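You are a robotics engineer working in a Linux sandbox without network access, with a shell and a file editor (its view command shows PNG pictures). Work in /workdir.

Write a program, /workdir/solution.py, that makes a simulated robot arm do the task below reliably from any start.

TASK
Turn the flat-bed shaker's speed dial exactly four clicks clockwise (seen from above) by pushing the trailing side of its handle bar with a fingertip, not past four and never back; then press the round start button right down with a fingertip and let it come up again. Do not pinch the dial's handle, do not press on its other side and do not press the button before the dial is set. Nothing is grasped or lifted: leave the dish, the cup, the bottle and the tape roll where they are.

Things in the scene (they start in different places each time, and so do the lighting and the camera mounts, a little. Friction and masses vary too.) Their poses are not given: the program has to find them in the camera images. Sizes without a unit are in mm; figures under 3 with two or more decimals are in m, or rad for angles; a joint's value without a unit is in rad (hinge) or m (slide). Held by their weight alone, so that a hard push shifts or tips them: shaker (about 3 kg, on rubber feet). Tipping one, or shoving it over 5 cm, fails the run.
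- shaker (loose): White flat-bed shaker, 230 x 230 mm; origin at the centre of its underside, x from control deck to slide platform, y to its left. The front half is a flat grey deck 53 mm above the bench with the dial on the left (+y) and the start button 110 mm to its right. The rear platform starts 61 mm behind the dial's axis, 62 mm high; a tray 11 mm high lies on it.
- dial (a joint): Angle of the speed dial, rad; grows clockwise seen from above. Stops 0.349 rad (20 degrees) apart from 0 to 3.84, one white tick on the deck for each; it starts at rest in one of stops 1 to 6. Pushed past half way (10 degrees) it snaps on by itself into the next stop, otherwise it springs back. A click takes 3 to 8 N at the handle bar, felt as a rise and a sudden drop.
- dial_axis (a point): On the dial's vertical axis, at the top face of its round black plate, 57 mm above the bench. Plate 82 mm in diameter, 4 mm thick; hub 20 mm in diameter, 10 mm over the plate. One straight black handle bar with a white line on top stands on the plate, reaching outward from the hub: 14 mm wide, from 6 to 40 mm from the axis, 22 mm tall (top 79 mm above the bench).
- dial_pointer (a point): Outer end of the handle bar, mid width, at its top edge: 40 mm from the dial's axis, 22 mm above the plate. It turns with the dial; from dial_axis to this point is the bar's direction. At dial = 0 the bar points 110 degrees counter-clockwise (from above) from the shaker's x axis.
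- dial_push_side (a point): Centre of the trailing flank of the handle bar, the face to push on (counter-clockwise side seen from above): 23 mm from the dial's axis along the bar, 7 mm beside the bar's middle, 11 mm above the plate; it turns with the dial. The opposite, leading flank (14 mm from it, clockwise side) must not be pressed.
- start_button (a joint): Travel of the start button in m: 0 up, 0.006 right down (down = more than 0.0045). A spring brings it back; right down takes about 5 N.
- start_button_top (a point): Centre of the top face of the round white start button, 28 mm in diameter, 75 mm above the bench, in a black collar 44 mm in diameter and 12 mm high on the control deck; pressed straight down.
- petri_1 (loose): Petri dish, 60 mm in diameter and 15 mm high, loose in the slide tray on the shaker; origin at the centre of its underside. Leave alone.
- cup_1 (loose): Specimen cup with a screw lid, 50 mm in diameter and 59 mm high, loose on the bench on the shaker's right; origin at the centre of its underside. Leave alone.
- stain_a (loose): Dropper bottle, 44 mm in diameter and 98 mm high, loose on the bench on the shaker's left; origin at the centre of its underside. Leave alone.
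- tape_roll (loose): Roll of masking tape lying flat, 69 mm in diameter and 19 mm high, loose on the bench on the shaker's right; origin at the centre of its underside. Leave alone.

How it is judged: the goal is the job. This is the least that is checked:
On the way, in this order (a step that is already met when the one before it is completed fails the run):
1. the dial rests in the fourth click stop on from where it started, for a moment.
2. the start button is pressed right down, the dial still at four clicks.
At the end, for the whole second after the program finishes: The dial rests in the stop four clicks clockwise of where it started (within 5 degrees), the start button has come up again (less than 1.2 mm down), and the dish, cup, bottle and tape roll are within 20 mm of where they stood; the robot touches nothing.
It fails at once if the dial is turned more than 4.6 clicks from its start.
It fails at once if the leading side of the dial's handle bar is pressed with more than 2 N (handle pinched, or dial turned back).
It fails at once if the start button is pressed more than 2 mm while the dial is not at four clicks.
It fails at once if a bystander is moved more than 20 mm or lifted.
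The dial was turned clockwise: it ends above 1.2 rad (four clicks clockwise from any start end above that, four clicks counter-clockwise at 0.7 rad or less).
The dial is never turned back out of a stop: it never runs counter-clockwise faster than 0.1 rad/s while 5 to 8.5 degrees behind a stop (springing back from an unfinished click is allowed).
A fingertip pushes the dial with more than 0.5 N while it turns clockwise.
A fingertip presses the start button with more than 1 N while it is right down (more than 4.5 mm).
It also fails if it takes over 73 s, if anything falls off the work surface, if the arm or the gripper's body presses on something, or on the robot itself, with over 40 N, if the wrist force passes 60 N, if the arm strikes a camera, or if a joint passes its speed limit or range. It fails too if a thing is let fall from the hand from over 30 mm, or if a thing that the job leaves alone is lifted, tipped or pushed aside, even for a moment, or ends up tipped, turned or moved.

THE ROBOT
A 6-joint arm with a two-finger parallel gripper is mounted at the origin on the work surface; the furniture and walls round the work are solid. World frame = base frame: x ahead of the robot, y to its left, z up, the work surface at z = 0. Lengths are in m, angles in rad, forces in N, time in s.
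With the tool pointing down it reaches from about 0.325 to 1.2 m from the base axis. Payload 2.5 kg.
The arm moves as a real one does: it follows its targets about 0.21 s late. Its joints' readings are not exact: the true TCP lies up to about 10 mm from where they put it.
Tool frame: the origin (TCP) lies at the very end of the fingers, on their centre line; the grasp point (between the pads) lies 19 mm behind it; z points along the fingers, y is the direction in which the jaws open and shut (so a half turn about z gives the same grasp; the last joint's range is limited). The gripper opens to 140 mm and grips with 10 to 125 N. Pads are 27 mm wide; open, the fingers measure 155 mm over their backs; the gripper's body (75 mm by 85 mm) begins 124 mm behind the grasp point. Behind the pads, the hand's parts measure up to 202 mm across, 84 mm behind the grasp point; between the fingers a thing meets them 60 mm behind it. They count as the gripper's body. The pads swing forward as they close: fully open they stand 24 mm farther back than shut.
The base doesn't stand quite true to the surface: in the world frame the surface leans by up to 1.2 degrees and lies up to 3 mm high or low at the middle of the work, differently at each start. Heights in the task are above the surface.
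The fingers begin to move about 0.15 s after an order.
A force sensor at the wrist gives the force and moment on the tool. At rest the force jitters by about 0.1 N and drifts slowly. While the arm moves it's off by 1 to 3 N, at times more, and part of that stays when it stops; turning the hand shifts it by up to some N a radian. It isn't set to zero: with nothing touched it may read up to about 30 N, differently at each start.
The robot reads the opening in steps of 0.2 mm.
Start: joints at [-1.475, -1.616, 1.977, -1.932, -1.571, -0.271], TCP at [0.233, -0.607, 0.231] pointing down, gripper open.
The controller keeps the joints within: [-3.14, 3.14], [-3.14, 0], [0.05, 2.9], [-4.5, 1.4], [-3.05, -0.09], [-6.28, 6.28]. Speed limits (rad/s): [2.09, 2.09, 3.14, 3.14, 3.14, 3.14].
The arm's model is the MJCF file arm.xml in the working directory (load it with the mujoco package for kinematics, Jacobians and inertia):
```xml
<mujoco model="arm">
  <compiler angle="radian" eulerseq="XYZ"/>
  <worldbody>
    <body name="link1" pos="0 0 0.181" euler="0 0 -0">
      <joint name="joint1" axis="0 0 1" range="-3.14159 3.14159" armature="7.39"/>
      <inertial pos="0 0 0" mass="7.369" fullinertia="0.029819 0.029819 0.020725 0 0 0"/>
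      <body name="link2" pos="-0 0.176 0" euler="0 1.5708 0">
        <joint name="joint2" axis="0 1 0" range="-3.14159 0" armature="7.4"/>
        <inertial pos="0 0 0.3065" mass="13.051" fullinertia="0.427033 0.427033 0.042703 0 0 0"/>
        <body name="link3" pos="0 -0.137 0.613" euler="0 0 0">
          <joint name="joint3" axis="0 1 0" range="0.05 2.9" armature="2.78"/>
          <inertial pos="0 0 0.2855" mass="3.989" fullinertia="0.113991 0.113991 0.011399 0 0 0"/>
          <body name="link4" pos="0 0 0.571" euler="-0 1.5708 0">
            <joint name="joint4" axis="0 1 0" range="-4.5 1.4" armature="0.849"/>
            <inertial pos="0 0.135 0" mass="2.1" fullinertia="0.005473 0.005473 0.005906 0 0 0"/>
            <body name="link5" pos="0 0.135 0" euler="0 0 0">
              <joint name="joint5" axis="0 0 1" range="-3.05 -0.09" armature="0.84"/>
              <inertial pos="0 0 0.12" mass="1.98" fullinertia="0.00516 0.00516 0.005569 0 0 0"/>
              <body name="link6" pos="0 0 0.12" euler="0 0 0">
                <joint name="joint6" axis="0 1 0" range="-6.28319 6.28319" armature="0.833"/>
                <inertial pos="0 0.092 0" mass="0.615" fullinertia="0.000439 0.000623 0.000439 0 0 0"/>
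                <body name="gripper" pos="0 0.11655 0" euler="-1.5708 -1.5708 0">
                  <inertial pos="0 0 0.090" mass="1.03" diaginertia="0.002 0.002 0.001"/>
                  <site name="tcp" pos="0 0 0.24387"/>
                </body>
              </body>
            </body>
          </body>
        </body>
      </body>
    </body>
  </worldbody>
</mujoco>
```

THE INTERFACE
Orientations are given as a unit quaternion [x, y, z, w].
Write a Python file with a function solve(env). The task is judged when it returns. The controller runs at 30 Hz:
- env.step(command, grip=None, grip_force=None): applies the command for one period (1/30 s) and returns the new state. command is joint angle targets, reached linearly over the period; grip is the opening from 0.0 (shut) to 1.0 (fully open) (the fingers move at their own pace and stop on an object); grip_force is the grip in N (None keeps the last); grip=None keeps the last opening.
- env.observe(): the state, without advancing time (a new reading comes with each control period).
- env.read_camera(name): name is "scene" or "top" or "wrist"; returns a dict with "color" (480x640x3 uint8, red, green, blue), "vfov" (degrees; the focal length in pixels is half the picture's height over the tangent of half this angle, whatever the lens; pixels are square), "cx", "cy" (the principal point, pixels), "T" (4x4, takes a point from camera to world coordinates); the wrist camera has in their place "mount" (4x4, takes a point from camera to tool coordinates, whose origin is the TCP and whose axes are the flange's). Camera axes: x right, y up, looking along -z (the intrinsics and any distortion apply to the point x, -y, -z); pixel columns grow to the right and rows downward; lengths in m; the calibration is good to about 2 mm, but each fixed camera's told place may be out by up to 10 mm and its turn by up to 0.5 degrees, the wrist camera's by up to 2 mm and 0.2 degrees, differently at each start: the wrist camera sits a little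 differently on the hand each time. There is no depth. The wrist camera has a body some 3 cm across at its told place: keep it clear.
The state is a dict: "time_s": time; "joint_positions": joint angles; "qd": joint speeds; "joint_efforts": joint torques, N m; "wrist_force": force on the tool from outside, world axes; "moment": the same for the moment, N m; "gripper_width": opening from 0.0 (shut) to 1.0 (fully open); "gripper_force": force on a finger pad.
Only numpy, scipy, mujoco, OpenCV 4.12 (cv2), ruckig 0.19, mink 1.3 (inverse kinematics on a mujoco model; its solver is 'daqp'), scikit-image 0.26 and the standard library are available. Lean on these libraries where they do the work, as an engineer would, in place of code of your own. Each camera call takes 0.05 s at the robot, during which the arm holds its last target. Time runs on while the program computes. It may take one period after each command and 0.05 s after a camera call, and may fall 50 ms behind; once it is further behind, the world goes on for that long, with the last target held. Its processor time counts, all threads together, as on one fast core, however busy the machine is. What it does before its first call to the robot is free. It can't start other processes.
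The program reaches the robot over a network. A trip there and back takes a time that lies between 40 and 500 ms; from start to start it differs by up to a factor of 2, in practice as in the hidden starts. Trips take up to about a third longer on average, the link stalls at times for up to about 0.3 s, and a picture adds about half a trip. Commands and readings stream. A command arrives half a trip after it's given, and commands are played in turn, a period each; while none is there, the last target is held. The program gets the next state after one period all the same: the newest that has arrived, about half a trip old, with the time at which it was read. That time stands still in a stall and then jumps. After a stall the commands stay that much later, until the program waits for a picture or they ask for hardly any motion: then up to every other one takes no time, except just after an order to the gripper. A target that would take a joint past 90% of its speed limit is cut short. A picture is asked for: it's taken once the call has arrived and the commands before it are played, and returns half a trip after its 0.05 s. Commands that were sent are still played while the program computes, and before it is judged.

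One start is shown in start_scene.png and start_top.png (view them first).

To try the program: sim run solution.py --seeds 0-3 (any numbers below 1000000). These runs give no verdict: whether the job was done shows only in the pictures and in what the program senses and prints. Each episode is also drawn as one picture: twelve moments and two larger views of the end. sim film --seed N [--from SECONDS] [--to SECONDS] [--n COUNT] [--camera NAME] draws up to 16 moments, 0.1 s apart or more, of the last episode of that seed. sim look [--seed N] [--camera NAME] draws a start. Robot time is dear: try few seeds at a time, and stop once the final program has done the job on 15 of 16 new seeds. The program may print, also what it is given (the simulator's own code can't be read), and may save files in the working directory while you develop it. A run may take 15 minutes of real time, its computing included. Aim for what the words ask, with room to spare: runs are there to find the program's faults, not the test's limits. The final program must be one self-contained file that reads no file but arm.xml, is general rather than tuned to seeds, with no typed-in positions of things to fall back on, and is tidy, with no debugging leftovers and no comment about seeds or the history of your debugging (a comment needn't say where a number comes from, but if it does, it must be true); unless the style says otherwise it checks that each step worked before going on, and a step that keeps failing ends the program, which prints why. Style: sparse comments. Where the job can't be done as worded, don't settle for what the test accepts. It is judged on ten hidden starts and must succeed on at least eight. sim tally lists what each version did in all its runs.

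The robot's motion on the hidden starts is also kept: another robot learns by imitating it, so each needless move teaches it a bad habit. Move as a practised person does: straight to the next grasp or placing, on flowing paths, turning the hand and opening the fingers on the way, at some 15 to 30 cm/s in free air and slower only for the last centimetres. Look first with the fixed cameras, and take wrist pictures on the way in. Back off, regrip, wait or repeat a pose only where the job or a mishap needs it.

View /workdir/start_scene.png

View /workdir/start_top.png

```bash
cd /workdir; ls -la; cat arm.xml | head -5; sim --help; sim run --help; sim look --help; sim film --help; nproc
```

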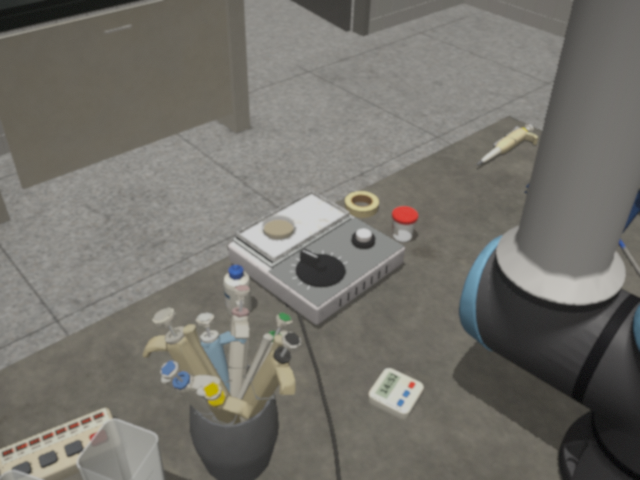

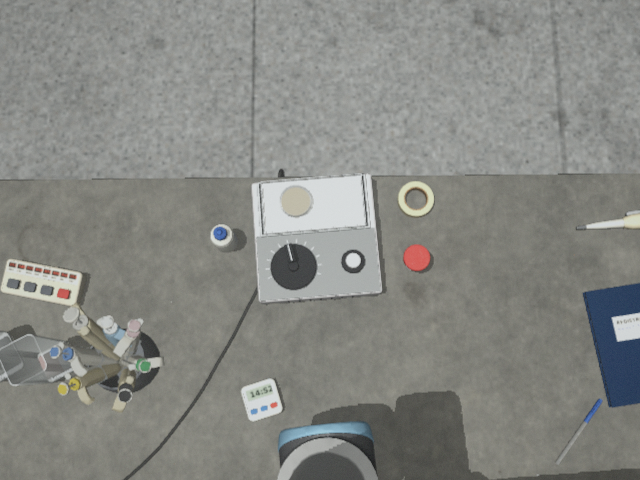

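```text
total 784
drwxr-xr-x  3 agent agent   4096 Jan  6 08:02 .
drwxr-xr-x 23 root  root    4096 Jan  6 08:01 ..
-rw-r--r--  1 agent agent   1916 Jan  1  1970 arm.xml
drwxr-xr-x  2 agent agent   4096 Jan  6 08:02 pics
-rw-r--r--  1 agent agent 348841 Jan  1  1970 start_scene.png
-rw-r--r--  1 agent agent 433233 Jan  1  1970 start_top.png
<mujoco model="arm">
  <compiler angle="radian" eulerseq="XYZ"/>
  <worldbody>
    <body name="link1" pos="0 0 0.181" euler="0 0 -0">
      <joint name="joint1" axis="0 0 1" range="-3.14159 3.14159" armature="7.39"/>
usage: sim [-h] {run,look,film,tally} ...

positional arguments:
  {run,look,film,tally}

options:
  -h, --help            show this help message and exit
usage: sim run [-h] [--seeds SEEDS] [--film] program

positional arguments:
  program

options:
  -h, --help     show this help message and exit
  --seeds SEEDS
  --film
usage: sim look [-h] [--seed SEED] [--camera CAMERA]

options:
  -h, --help       show this help message and exit
  --seed SEED
  --camera CAMERA
usage: sim film [-h] [--seed SEED] [--from START] [--to STOP] [--n N]
                [--camera CAMERA]

options:
  -h, --help       show this help message and exit
  --seed SEED
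  --from START
  --to STOP
  --n N
  --camera CAMERA
4
```

```bash
cd /workdir; for s in 1 2 3 4 5 6; do sim look --seed $s --camera top; done; sim look --seed 1 --camera wrist; ls pics
mkdir -p dev; cat > dev/cap.py <<'E'
import pickle, time, numpy as np
def solve(env):
    s=env.observe(); print(s)
    d={n:env.read_camera(n) for n in ('top','scene','wrist')}
    for n in d: print(n,{k:v for k,v in d[n].items() if k!='color'})
    print(env.observe()['time_s'])
    pickle.dump((s,d),open('/workdir/dev/cap_%d.pkl'%int(time.time()*1000),'wb'))
E
sim run dev/cap.py --seeds 0-1; ls dev pics
```

```text
picture: /workdir/pics/look_1.png
picture: /workdir/pics/look_2.png
picture: /workdir/pics/look_3.png
picture: /workdir/pics/look_4.png
picture: /workdir/pics/look_5.png
picture: /workdir/pics/look_6.png
picture: /workdir/pics/look_7.png
look_1.png
look_2.png
look_3.png
look_4.png
look_5.png
look_6.png
look_7.png
seed 0: ran (1.75 s)
  peaks (forces smoothed over 0.04 s; joint_speed as a share of its limit): {'wrist_N': 0.04, 'joint_speed': 0.0}
  printed:
    {'time_s': 0.0, 'joint_positions': array([-1.47500357, -1.61630175,  1.97740682, -1.93189874, -1.57080065,
           -0.27100911]), 'qd': array([-3.25464945e-04, -1.05109965e-04, -1.53371177e-03,  4.35942829e-04,
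           -1.57229835e-03,  4.63390037e-05]), 'joint_efforts': array([-3.85242321e-01, -3.94315751e+01, -4.47064531e+01, -4.25891350e+00,
           -1.20204064e-02,  2.67063451e-03]), 'wrist_force': array([ 2.21615065,  4.2266509 , -7.07754828]), 'moment': array([ 0.13488255, -0.00968893,  0.03730249]), 'gripper_force': 0.0, 'gripper_width': 0.999242857142857}
    top {'vfov': 37.1368517619853, 'cx': 320.2407619743078, 'cy': 233.99588997779745, 'T': array([[-2.58342450e-04,  9.83363117e-01, -1.81650523e-01,
             3.77028992e-01],
           [-9.99958966e-01, -1.89894375e-03, -8.85777463e-03,
             2.97906440e-02],
           [-9.05535300e-03,  1.81640781e-01,  9.83323257e-01,
             1.37323739e+00],
           [ 0.00000000e+00,  0.00000000e+00,  0.00000000e+00,
             1.00000000e+00]])}
    scene {'vfov': 40.63126698242945, 'cx': 315.02761192298675, 'cy': 235.14434540494852, 'T': array([[-0.7150498 ,  0.41502174, -0.56254844, -0.05808477],
           [-0.69844887, -0.45813746,  0.54979927,  0.63088639],
           [-0.02954586,  0.78604518,  0.61746257,  0.77253098],
           [ 0.        ,  0.        ,  0.        ,  1.        ]])}
    wrist {'vfov': 60.69745078297542, 'cx': 322.5151459833271, 'cy': 244.71772681617588, 'mount': array([[-1.07246172e-03,  9.77768270e-01,  2.09685621e-01,
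             6.80100106e-02],
           [ 9.99999424e-01,  1.03953594e-03,  2.67237446e-04,
            -2.08260920e-02],
           [ 4.33205568e-05,  2.09685787e-01, -9.77768822e-01,
            -2.24099646e-01],
           [ 0.00000000e+00,  0.00000000e+00,  0.00000000e+00,
             1.00000000e+00]])}
    0.4167
seed 1: ran (1.72 s)
  peaks (forces smoothed over 0.04 s; joint_speed as a share of its limit): {'wrist_N': 0.03, 'joint_speed': 0.0}
  printed:
    {'time_s': 0.0, 'joint_positions': array([-1.47499924, -1.6162978 ,  1.97740058, -1.93190285, -1.57079973,
           -0.27099801]), 'qd': array([-1.26765016e-04,  7.68904046e-05,  1.11289131e-04, -4.41461195e-04,
            1.48896933e-03,  4.95753407e-04]), 'joint_efforts': array([ 6.78415473e-01, -4.02759721e+01, -4.45099545e+01, -4.23228713e+00,
            3.65835562e-02,  6.34897708e-03]), 'wrist_force': array([ 0.62035907, -4.05276892, -1.82567233]), 'moment': array([0.0165527 , 0.00432461, 0.00828259]), 'gripper_force': 0.0, 'gripper_width': 0.999242857142857}
    top {'vfov': 37.1368517619853, 'cx': 320.2407619743078, 'cy': 233.99588997779745, 'T': array([[-0.01890428,  0.98971582, -0.14179291,  0.39397737],
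           [-0.99981815, -0.01835752,  0.00516329,  0.03738983],
           [ 0.00250723,  0.14186473,  0.98988288,  1.36622574],
           [ 0.        ,  0.        ,  0.        ,  1.        ]])}
    scene {'vfov': 40.63126698242945, 'cx': 315.02761192298675, 'cy': 235.14434540494852, 'T': array([[-0.68135777,  0.45520322, -0.5731855 , -0.02775677],
           [-0.73192655, -0.41738637,  0.53858345,  0.65983879],
           [ 0.0059251 ,  0.78649771,  0.61756477,  0.77142232],
           [ 0.        ,  0.        ,  0.        ,  1.        ]])}
    wrist {'vfov': 60.69745078297542, 'cx': 322.5151459833271, 'cy': 244.71772681617588, 'mount': array([[-1.07246172e-03,  9.77768270e-01,  2.09685621e-01,
             6.80100258e-02],
           [ 9.99999424e-01,  1.03953594e-03,  2.67237446e-04,
            -2.08254954e-02],
           [ 4.33205568e-05,  2.09685787e-01, -9.77768822e-01,
            -2.24097692e-01],
           [ 0.00000000e+00,  0.00000000e+00,  0.00000000e+00,
             1.00000000e+00]])}
    0.4
2 run
dev:
cap.py
cap_1799222569830.pkl
cap_1799222570448.pkl

pics:
look_1.png
look_2.png
look_3.png
look_4.png
look_5.png
look_6.png
look_7.png
```

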